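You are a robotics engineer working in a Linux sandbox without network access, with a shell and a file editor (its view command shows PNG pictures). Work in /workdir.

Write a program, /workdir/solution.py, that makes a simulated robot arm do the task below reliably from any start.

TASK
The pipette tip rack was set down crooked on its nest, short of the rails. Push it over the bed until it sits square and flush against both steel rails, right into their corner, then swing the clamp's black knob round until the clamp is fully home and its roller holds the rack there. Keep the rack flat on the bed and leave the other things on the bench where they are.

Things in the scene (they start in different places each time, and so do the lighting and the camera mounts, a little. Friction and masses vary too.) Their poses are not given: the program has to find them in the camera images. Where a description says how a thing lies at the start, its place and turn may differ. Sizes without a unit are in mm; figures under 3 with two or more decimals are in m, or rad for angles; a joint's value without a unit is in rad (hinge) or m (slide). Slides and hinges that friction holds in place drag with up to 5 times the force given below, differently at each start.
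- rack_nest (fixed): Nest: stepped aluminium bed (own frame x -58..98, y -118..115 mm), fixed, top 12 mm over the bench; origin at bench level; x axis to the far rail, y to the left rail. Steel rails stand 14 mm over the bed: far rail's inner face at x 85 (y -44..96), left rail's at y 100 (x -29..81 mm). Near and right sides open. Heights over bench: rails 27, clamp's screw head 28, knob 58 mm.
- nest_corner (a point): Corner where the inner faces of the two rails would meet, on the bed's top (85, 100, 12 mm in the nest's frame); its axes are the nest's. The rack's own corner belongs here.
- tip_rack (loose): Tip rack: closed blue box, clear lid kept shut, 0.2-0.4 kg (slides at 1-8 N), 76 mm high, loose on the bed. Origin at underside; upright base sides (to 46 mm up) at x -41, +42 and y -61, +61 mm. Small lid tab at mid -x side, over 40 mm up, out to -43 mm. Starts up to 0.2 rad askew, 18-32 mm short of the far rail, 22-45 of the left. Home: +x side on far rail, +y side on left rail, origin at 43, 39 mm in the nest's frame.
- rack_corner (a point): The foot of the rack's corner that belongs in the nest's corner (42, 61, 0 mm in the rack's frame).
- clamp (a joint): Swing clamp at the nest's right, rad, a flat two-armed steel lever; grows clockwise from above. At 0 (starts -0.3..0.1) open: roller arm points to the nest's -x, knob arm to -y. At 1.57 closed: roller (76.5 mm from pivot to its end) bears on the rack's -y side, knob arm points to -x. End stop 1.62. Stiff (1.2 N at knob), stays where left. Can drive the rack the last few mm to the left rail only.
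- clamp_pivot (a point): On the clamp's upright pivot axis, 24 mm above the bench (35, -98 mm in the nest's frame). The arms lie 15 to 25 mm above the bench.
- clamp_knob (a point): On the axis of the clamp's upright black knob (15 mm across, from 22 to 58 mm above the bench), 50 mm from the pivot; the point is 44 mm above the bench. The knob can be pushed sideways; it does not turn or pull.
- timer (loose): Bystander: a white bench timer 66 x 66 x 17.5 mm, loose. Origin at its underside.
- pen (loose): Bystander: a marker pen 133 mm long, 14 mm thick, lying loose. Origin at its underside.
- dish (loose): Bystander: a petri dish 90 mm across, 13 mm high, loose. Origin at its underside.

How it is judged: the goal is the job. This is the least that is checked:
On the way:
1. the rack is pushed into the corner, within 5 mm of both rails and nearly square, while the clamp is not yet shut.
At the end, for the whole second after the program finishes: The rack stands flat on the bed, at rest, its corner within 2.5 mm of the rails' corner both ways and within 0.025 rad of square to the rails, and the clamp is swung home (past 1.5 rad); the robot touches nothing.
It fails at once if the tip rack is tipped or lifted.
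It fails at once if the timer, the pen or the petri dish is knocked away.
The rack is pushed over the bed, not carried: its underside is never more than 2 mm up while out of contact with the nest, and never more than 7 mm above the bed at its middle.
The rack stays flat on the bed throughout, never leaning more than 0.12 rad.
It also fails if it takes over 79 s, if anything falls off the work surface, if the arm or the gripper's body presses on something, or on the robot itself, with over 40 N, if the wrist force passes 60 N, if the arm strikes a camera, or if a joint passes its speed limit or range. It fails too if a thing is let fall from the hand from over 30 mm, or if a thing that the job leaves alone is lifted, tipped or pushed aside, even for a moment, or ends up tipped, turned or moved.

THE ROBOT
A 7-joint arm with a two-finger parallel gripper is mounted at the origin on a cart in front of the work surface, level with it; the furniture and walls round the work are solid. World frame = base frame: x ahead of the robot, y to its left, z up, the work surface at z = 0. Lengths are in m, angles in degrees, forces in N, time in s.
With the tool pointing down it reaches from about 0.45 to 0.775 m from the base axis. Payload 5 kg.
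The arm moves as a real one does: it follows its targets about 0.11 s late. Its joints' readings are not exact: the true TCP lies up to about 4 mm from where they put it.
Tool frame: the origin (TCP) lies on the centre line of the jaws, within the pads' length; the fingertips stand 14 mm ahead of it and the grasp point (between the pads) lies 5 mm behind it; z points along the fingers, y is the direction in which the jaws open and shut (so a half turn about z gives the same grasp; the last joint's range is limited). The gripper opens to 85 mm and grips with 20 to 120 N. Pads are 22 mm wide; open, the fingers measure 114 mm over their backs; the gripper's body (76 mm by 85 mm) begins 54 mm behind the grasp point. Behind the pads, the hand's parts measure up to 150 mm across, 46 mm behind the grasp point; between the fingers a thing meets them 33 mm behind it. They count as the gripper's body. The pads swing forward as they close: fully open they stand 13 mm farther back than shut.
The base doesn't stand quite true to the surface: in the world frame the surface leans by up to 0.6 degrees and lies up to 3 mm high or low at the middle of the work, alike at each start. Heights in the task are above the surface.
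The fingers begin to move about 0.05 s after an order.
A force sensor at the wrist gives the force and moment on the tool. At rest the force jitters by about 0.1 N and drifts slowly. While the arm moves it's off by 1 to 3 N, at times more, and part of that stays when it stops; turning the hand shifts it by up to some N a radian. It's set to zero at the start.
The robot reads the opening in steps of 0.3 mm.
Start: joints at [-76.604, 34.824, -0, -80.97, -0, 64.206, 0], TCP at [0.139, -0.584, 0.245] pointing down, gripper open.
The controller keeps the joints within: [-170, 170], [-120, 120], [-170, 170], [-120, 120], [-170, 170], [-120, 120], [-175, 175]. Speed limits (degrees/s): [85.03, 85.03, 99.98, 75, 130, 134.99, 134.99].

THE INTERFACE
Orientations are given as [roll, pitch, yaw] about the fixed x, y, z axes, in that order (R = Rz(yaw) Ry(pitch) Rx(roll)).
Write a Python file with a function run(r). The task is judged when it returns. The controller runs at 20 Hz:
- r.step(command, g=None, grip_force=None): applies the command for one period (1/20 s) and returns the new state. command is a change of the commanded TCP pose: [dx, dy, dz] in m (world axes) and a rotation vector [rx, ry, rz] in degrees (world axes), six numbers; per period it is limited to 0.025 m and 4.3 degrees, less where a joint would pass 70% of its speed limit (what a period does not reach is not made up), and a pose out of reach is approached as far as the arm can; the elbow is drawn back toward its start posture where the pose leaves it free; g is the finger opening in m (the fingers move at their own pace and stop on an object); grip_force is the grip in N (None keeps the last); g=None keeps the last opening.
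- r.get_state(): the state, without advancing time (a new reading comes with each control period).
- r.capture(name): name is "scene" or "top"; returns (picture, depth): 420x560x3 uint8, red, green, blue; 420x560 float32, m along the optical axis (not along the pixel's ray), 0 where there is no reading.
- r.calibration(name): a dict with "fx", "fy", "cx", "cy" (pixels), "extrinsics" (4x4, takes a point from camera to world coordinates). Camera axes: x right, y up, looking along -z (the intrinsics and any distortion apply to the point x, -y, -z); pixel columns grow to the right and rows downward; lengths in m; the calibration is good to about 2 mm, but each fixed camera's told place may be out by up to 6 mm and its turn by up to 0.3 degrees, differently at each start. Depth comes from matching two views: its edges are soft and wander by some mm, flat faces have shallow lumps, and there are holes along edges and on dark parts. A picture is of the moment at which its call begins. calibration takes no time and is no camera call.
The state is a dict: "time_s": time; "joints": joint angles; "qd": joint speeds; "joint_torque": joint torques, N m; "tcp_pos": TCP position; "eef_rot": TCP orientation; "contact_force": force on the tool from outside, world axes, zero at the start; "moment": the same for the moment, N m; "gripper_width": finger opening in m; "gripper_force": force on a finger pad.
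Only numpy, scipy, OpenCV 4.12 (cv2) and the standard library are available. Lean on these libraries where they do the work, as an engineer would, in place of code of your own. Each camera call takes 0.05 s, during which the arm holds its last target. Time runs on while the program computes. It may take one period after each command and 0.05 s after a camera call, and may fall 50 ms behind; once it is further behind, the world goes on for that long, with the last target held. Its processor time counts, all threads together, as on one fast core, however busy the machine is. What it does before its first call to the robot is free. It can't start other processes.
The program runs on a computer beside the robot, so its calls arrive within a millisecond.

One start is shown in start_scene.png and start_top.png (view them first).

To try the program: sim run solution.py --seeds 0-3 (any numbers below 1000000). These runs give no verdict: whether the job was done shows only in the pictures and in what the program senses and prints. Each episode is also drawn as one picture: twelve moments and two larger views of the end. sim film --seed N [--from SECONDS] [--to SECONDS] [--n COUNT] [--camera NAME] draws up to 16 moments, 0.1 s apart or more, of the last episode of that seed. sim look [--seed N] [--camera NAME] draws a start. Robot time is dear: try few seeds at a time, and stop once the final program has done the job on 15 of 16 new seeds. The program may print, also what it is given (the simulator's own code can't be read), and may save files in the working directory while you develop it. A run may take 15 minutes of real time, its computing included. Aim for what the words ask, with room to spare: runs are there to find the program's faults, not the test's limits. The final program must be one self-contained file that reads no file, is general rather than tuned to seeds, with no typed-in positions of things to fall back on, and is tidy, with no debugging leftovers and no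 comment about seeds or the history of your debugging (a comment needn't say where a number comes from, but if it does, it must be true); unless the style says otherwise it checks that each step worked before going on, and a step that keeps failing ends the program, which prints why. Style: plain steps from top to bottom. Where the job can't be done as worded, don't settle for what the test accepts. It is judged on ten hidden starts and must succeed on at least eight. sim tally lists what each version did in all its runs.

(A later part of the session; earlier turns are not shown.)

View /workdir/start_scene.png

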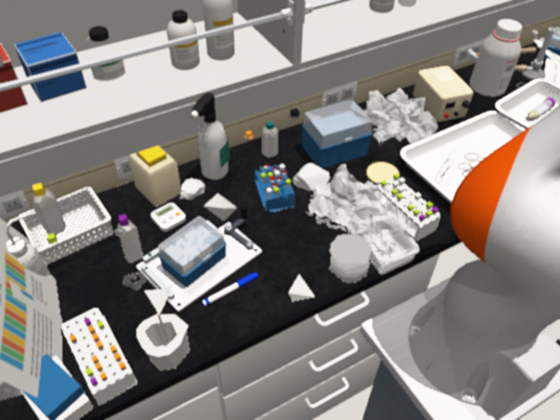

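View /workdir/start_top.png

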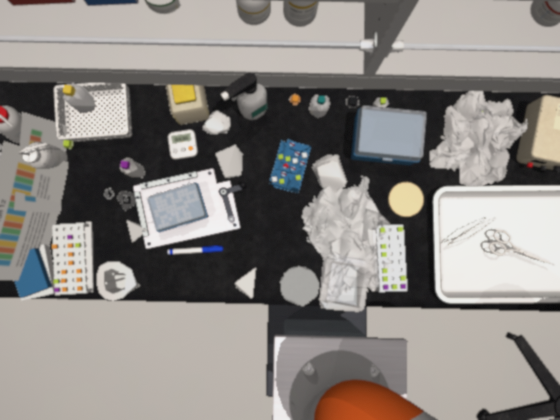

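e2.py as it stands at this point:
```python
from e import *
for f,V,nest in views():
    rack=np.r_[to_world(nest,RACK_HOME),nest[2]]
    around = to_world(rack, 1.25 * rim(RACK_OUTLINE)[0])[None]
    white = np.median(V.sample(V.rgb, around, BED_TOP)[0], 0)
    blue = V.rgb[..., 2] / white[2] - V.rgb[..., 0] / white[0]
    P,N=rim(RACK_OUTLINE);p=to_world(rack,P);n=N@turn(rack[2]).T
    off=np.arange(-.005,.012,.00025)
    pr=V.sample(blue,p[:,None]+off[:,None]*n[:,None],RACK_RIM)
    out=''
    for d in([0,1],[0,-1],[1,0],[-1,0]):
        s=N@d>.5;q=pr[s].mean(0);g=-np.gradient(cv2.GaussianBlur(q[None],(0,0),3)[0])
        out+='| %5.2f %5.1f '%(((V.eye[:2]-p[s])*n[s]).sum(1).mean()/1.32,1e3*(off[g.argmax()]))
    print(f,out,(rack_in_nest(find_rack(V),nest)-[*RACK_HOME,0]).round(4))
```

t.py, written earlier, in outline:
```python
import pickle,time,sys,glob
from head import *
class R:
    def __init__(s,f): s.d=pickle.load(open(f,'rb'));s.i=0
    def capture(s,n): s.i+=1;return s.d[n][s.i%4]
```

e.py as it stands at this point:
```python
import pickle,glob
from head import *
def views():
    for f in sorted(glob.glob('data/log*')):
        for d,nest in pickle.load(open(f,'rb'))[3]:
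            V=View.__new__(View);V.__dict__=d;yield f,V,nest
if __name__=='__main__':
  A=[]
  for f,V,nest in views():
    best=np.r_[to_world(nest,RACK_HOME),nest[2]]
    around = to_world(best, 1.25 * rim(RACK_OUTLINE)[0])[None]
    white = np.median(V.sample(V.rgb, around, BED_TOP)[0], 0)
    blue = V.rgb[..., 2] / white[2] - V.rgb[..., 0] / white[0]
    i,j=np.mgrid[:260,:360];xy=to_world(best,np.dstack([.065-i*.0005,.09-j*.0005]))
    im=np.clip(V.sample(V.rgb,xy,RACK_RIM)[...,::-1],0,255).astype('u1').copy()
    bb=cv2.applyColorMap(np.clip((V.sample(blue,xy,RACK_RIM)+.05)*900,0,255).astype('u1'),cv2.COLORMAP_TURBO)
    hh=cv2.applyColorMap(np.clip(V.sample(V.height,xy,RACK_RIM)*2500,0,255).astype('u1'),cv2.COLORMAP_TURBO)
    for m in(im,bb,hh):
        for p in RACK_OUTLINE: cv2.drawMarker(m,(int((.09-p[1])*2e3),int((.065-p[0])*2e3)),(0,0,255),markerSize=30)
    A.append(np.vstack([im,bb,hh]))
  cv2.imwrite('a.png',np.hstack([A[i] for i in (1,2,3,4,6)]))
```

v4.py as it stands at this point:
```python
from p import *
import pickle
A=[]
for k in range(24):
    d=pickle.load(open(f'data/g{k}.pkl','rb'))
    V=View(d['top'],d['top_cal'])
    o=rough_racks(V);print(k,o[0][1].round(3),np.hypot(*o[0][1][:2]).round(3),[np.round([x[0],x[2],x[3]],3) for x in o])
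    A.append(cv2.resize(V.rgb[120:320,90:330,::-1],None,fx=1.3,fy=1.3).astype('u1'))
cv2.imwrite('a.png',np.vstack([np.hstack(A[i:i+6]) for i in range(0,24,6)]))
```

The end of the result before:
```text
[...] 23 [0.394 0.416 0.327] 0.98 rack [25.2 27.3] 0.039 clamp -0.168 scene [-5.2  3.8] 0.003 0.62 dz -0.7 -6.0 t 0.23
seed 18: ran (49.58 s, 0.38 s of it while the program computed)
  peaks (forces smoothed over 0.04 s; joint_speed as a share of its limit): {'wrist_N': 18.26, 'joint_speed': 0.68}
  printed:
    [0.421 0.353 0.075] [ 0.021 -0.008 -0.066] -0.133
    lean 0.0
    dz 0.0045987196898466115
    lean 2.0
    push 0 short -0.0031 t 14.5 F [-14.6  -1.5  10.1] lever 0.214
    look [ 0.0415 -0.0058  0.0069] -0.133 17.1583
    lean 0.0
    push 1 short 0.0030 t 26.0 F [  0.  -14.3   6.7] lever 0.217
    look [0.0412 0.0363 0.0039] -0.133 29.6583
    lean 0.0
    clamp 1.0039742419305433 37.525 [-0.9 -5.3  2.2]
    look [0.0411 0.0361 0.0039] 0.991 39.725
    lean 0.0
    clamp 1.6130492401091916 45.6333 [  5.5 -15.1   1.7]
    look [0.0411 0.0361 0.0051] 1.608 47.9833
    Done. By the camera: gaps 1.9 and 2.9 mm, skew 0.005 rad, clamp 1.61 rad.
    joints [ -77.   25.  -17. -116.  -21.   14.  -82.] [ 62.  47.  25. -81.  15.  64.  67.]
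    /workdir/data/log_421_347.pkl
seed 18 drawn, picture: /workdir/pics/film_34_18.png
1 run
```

```bash
cd /workdir; sed -i 's/RACK_RIM/RACK_BASE_TOP/g' e.py e2.py; sed -i 's/\[A\[i\] for i in (1,2,3,4,6)\]/[A[i] for i in (3,10,12,14,16)]/' e.py; python3 e.py; python3 e2.py
```

View /workdir/a.png

```text
data/log_345_270.pkl | -0.15  -2.0 |  0.06   2.3 | -0.05   3.0 | -0.01   3.5  [-0.0003  0.0009 -0.0007]
data/log_345_270.pkl | -0.15  -2.0 |  0.06   2.5 | -0.05   3.0 | -0.01   3.5  [-0.0003  0.0008 -0.0001]
data/log_348_407.pkl | -0.25  -1.7 |  0.16   4.0 | -0.06   2.5 | -0.00   3.5  [-0.0005 -0.001  -0.0011]
data/log_348_407.pkl | -0.25  -1.7 |  0.16   4.0 | -0.06   2.5 | -0.00   3.5  [-0.0006 -0.001  -0.0006]
data/log_350_365.pkl | -0.22  -1.7 |  0.13   3.3 | -0.05   2.8 | -0.02   3.8  [-0.0006  0.      0.0032]
data/log_350_365.pkl | -0.22  -1.7 |  0.13   2.8 | -0.05   2.8 | -0.02   3.5  [-0.0006  0.0004  0.0043]
data/log_350_365.pkl | -0.22  -1.7 |  0.13   2.8 | -0.05   2.8 | -0.02   3.5  [-0.0005  0.0003  0.0042]
data/log_356_383.pkl | -0.22  -1.0 |  0.13   2.3 | -0.07   2.8 |  0.01   3.5  [-0.0006  0.0006  0.0014]
data/log_356_383.pkl | -0.22  -1.0 |  0.13   2.5 | -0.07   2.8 |  0.01   3.5  [-0.0006  0.0005  0.002 ]
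data/log_363_244.pkl | -0.11   2.8 |  0.02   2.5 | -0.06   3.0 | -0.00   3.3  [-0.0001  0.0006 -0.0019]
data/log_363_244.pkl | -0.11   2.8 |  0.02   2.5 | -0.06   3.0 | -0.00   3.3  [-0.0001  0.0005 -0.0016]
data/log_421_347.pkl | -0.21  -3.5 |  0.11   9.8 | -0.12  -0.2 |  0.06   2.8  [-0.0015 -0.0448  0.0069]
data/log_421_347.pkl | -0.21  -0.7 |  0.11   3.5 | -0.12  -0.7 |  0.06   2.8  [-0.0018 -0.0027  0.0039]
data/log_421_347.pkl | -0.21  -1.0 |  0.11   3.5 | -0.12  -0.7 |  0.06   2.8  [-0.0019 -0.0029  0.0039]
data/log_421_347.pkl | -0.21  -1.0 |  0.11   3.5 | -0.12  -0.7 |  0.06   2.8  [-0.0019 -0.0029  0.0051]
data/log_423_407.pkl | -0.22  -1.5 |  0.13   2.8 | -0.16   1.8 |  0.10   3.8  [-0.0011 -0.     -0.0049]
data/log_423_407.pkl | -0.22  -1.5 |  0.13   2.8 | -0.16   2.0 |  0.10   3.8  [-0.001   0.     -0.0055]
data/log_482_348.pkl | -0.18   2.8 |  0.09   2.0 | -0.18   1.8 |  0.12   3.8  [-0.0011  0.0006  0.0071]
data/log_482_348.pkl | -0.18   2.5 |  0.09   2.0 | -0.18   1.5 |  0.12   4.0  [-0.0012  0.0005  0.0066]
```

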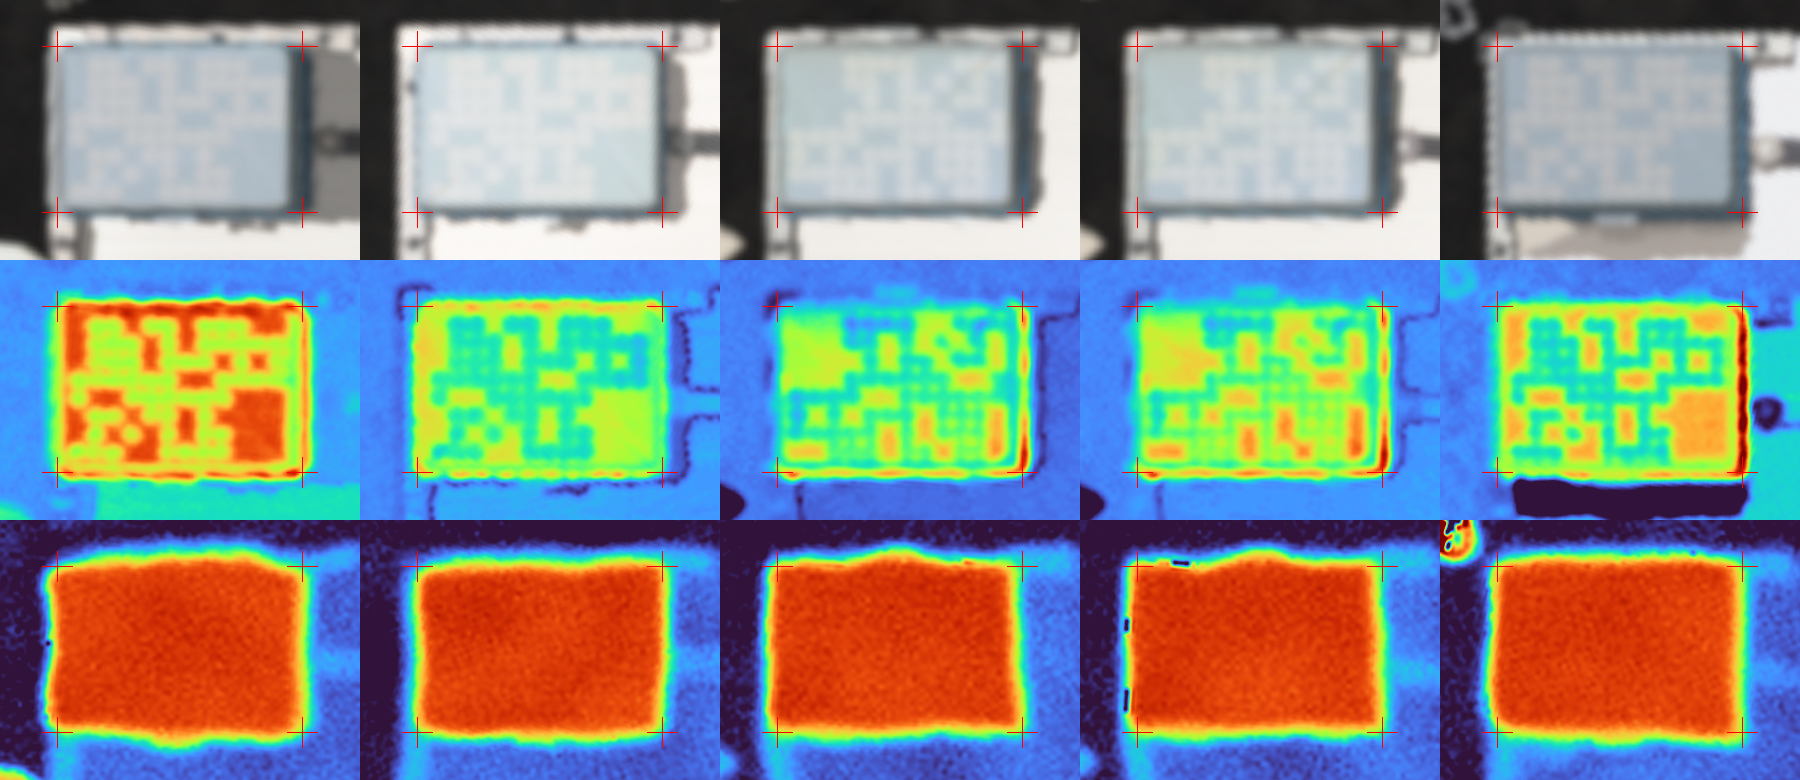

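```bash
cd /workdir; cat > t5.py <<'E'
from t import *
A=[]
for k in range(24):
    r=R(f'data/g{k}.pkl');V=View(r,'top');rack=find_rack(V);S=View(r,'scene')
    i,j=np.mgrid[:200,:300];xy=to_world(rack,np.dstack([.06-i*.0006,.09-j*.0006]))
    im=np.vstack([np.clip(W.sample(W.rgb,xy,h)[...,::-1],0,255).astype('u1') for W,h in((V,.058),(S,.05))])
    cv2.putText(im,str(k),(2,16),0,.6,(0,0,255),2);A.append(im)
cv2.imwrite('a.png',np.vstack([np.hstack(A[i:i+6]) for i in range(0,24,6)]))
E
python3 t5.py
```

View /workdir/a.png

View /workdir/pics/film_34_18.png

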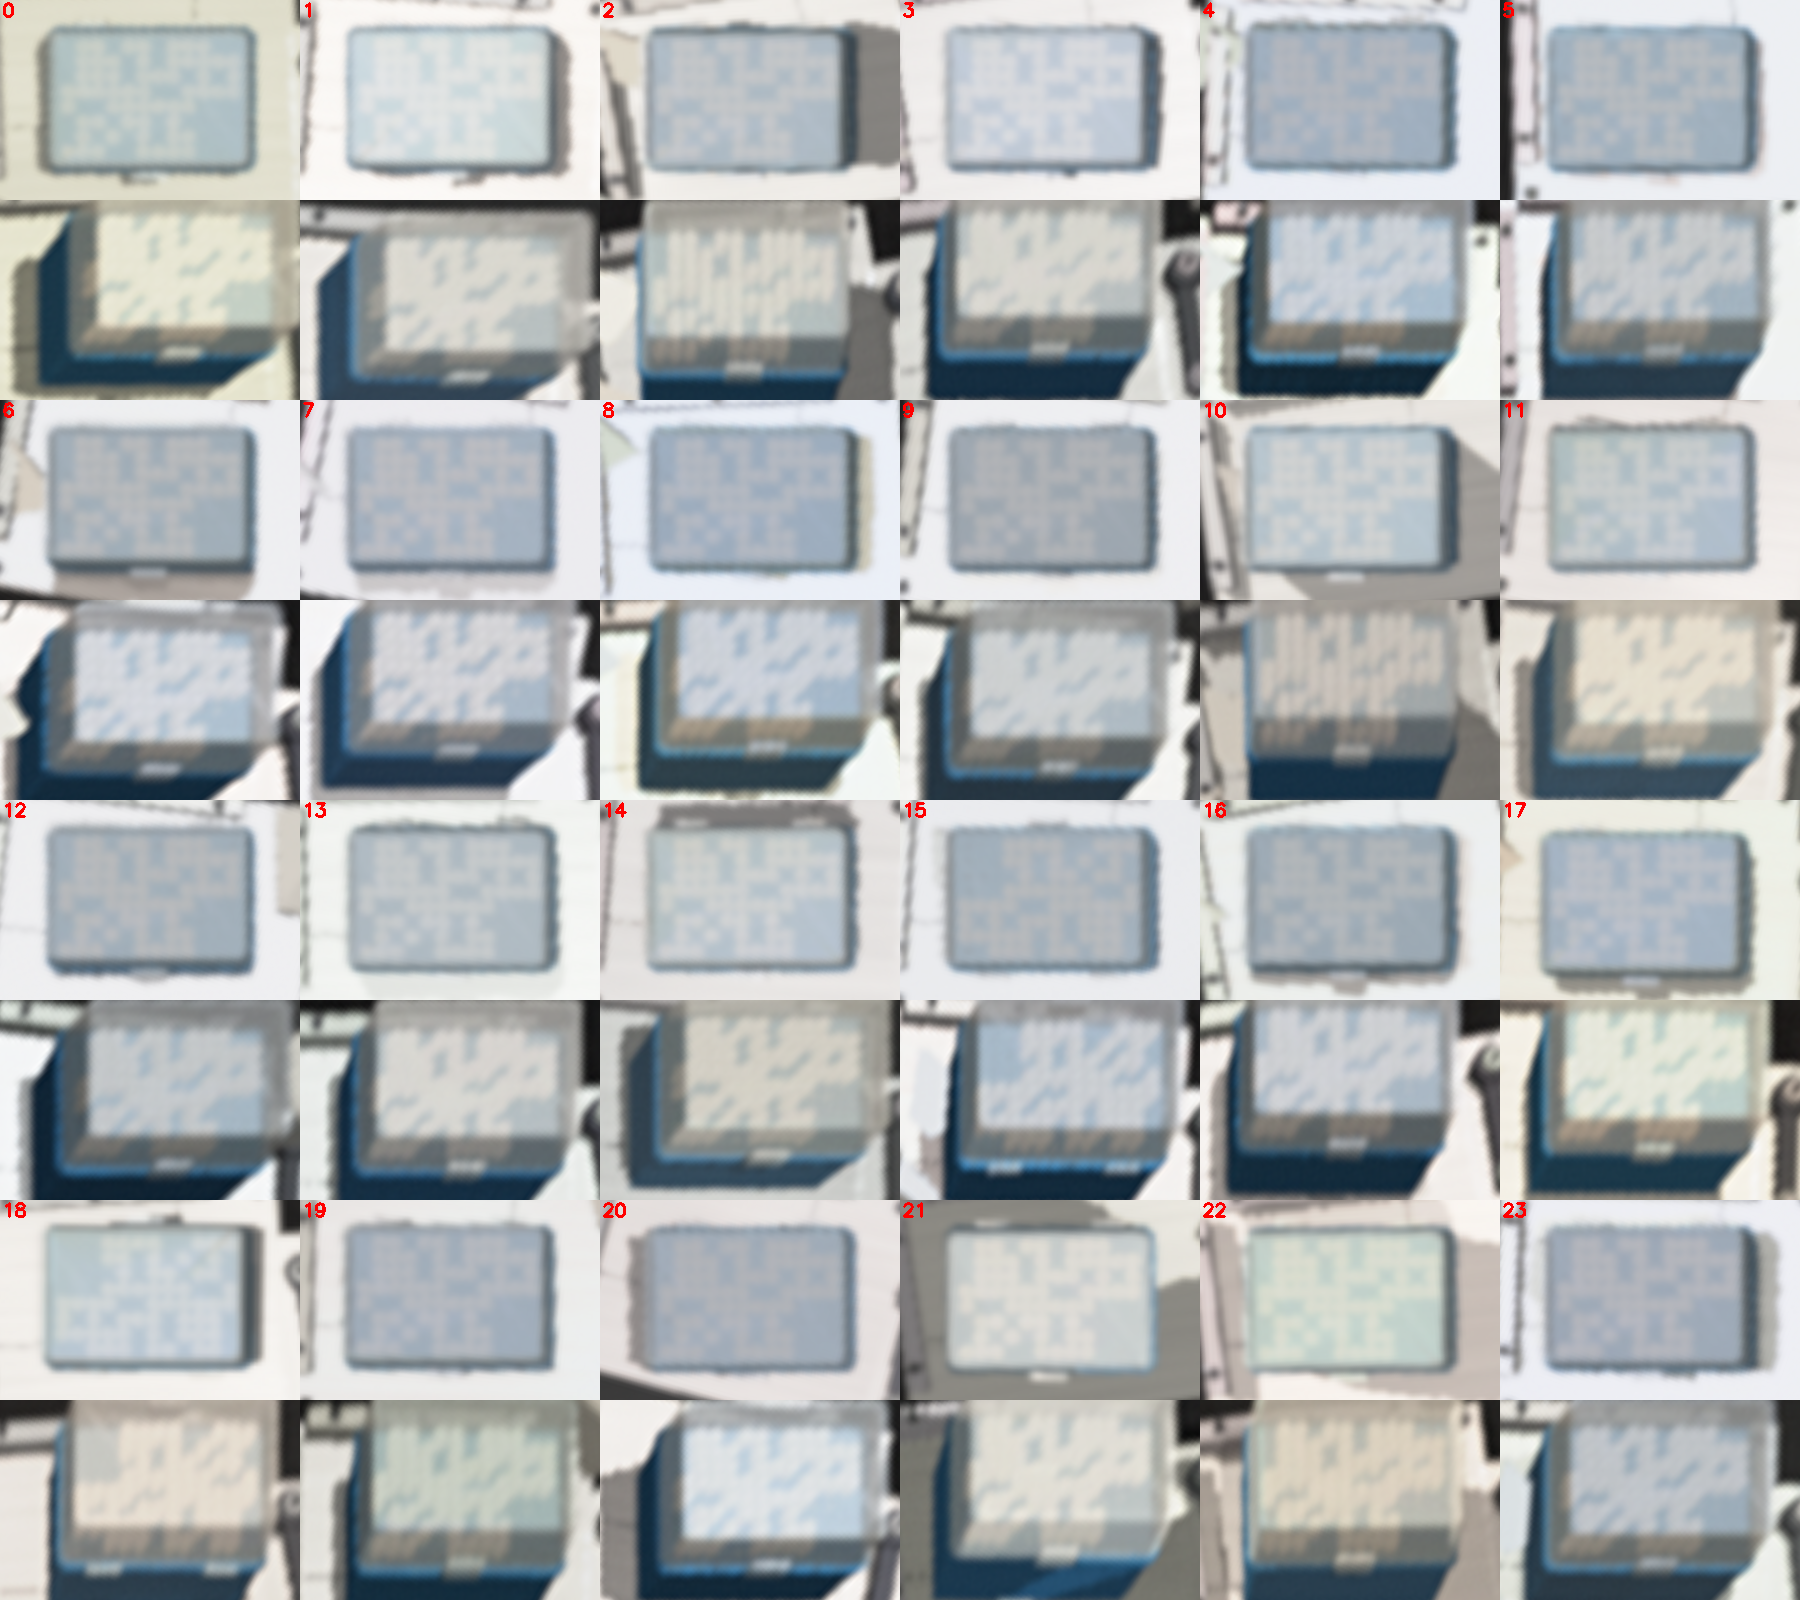

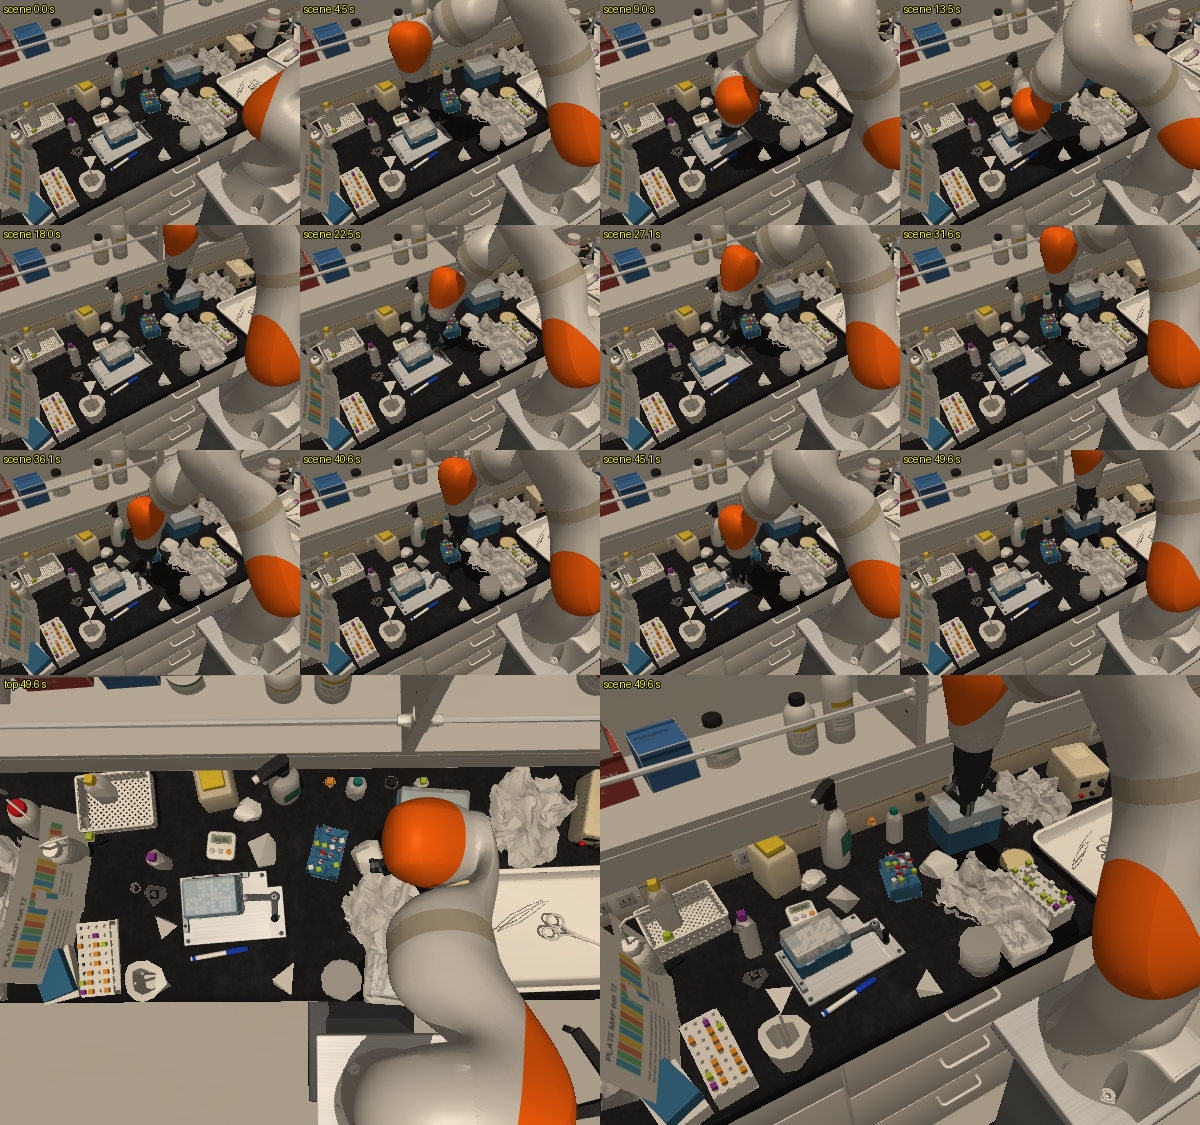

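```bash
cd /workdir; time (for s in $(seq 100 159); do sim look --seed $s --camera top; done > looks.txt 2>&1); tail -2 looks.txt; python3 - <<'E'
import cv2,numpy as np
fs=[l.split()[-1] for l in open('/workdir/looks.txt') if l.startswith('picture')]
A=[]
for k,f in enumerate(fs):
    im=cv2.imread(f);h,w=im.shape[:2];s=w/560
    c=cv2.resize(im[int(145*s):int(305*s),int(105*s):int(295*s)],(190,160),interpolation=cv2.INTER_AREA);cv2.putText(c,str(100+k),(2,14),0,.5,(0,0,255),1);A.append(c)
print(im.shape,len(A))
cv2.imwrite('/workdir/a.png',np.vstack([np.hstack(A[i:i+10]) for i in range(0,len(A)//10*10,10)]))
E
```

View /workdir/a.png

```text
picture: /workdir/pics/look_61.png
picture: /workdir/pics/look_62.png
(420, 560, 3) 60

real	2m42.325s
user	0m1.571s
sys	0m0.511s
```

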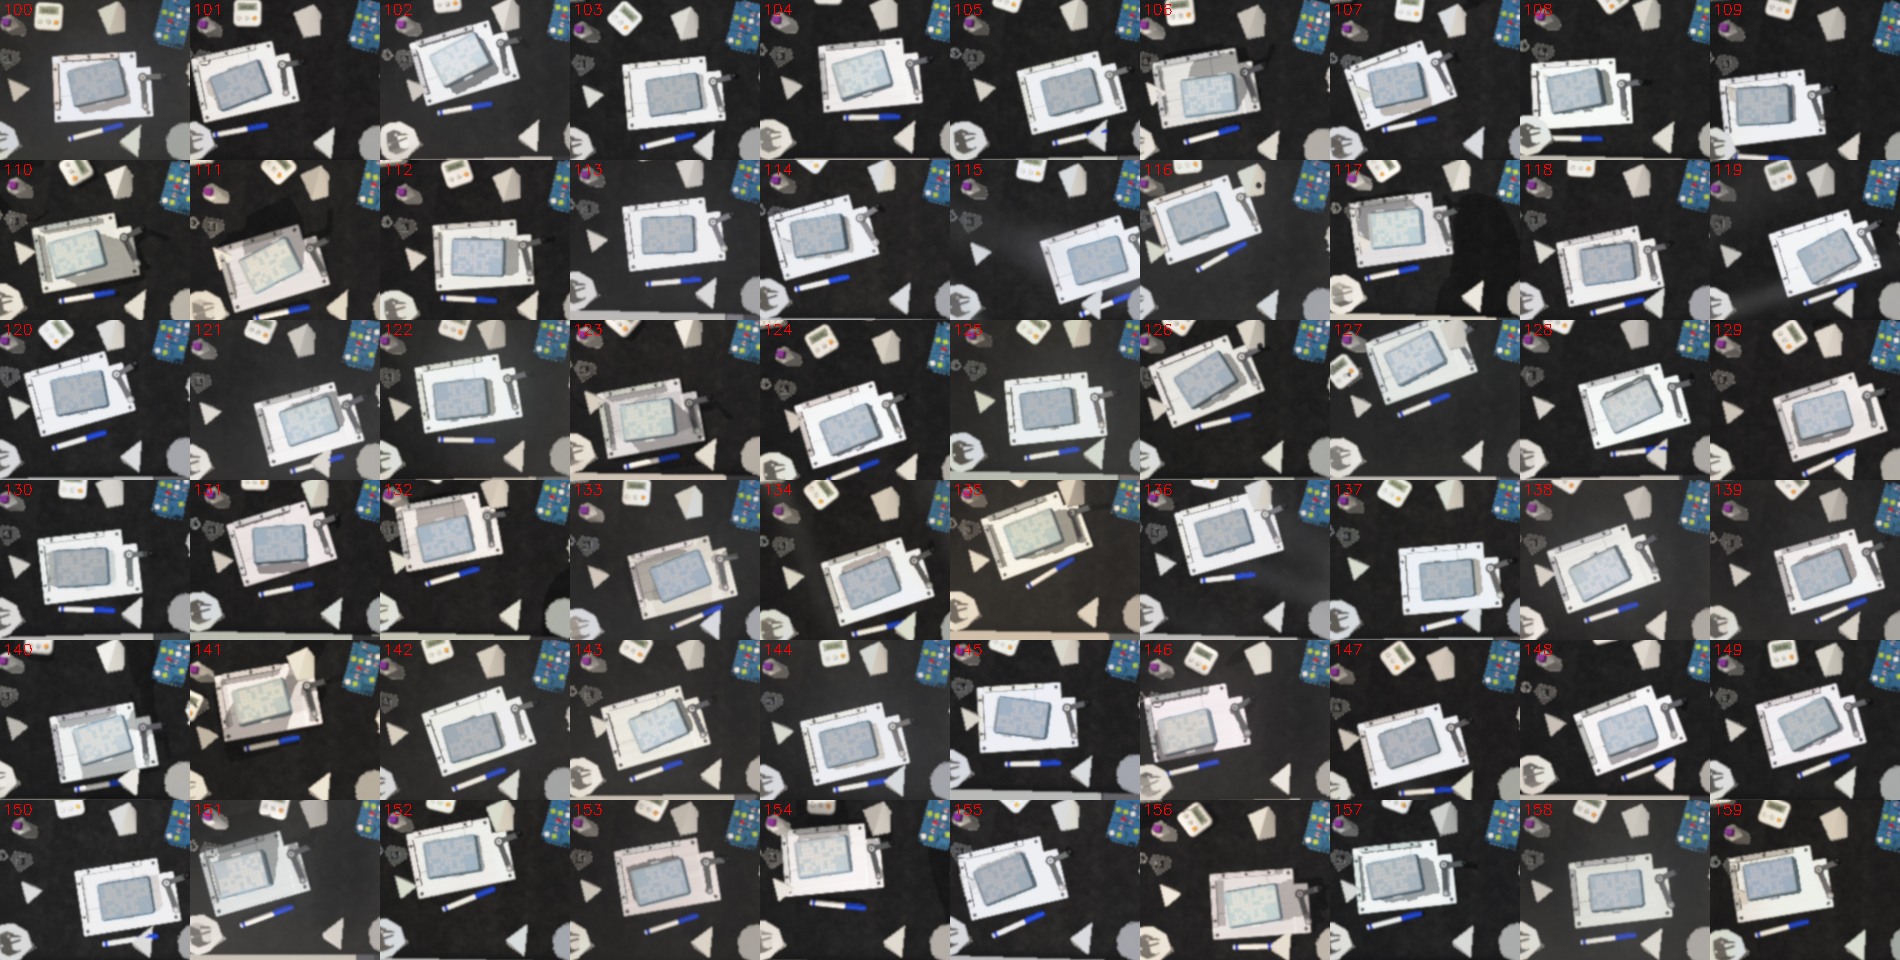

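```bash
cd /workdir; python3 - <<'E'
import cv2,numpy as np
fs=[l.split()[-1] for l in open('/workdir/looks.txt') if l.startswith('picture')]
A=[]
for k,f in enumerate(fs):
    im=cv2.imread(f);g=im[145:305,105:295].mean(2).astype('f4')
    y,x=np.unravel_index(cv2.blur(np.minimum(g,130),(85,65),borderType=cv2.BORDER_CONSTANT).argmax(),g.shape);y+=145;x+=100
    c=im[y-35:y+35,x-42:x+42].astype('f4');m=c[25:45,30:55].mean((0,1));c=np.clip((c-m)*2.2+150,0,255).astype('u1')
    c=cv2.resize(c,(190,160),interpolation=cv2.INTER_CUBIC);cv2.putText(c,str(100+k),(2,14),0,.5,(0,0,255),2);A.append(c)
cv2.imwrite('/workdir/a.png',np.vstack([np.hstack(A[i:i+10]) for i in range(0,60,10)]))
E
```

View /workdir/a.png

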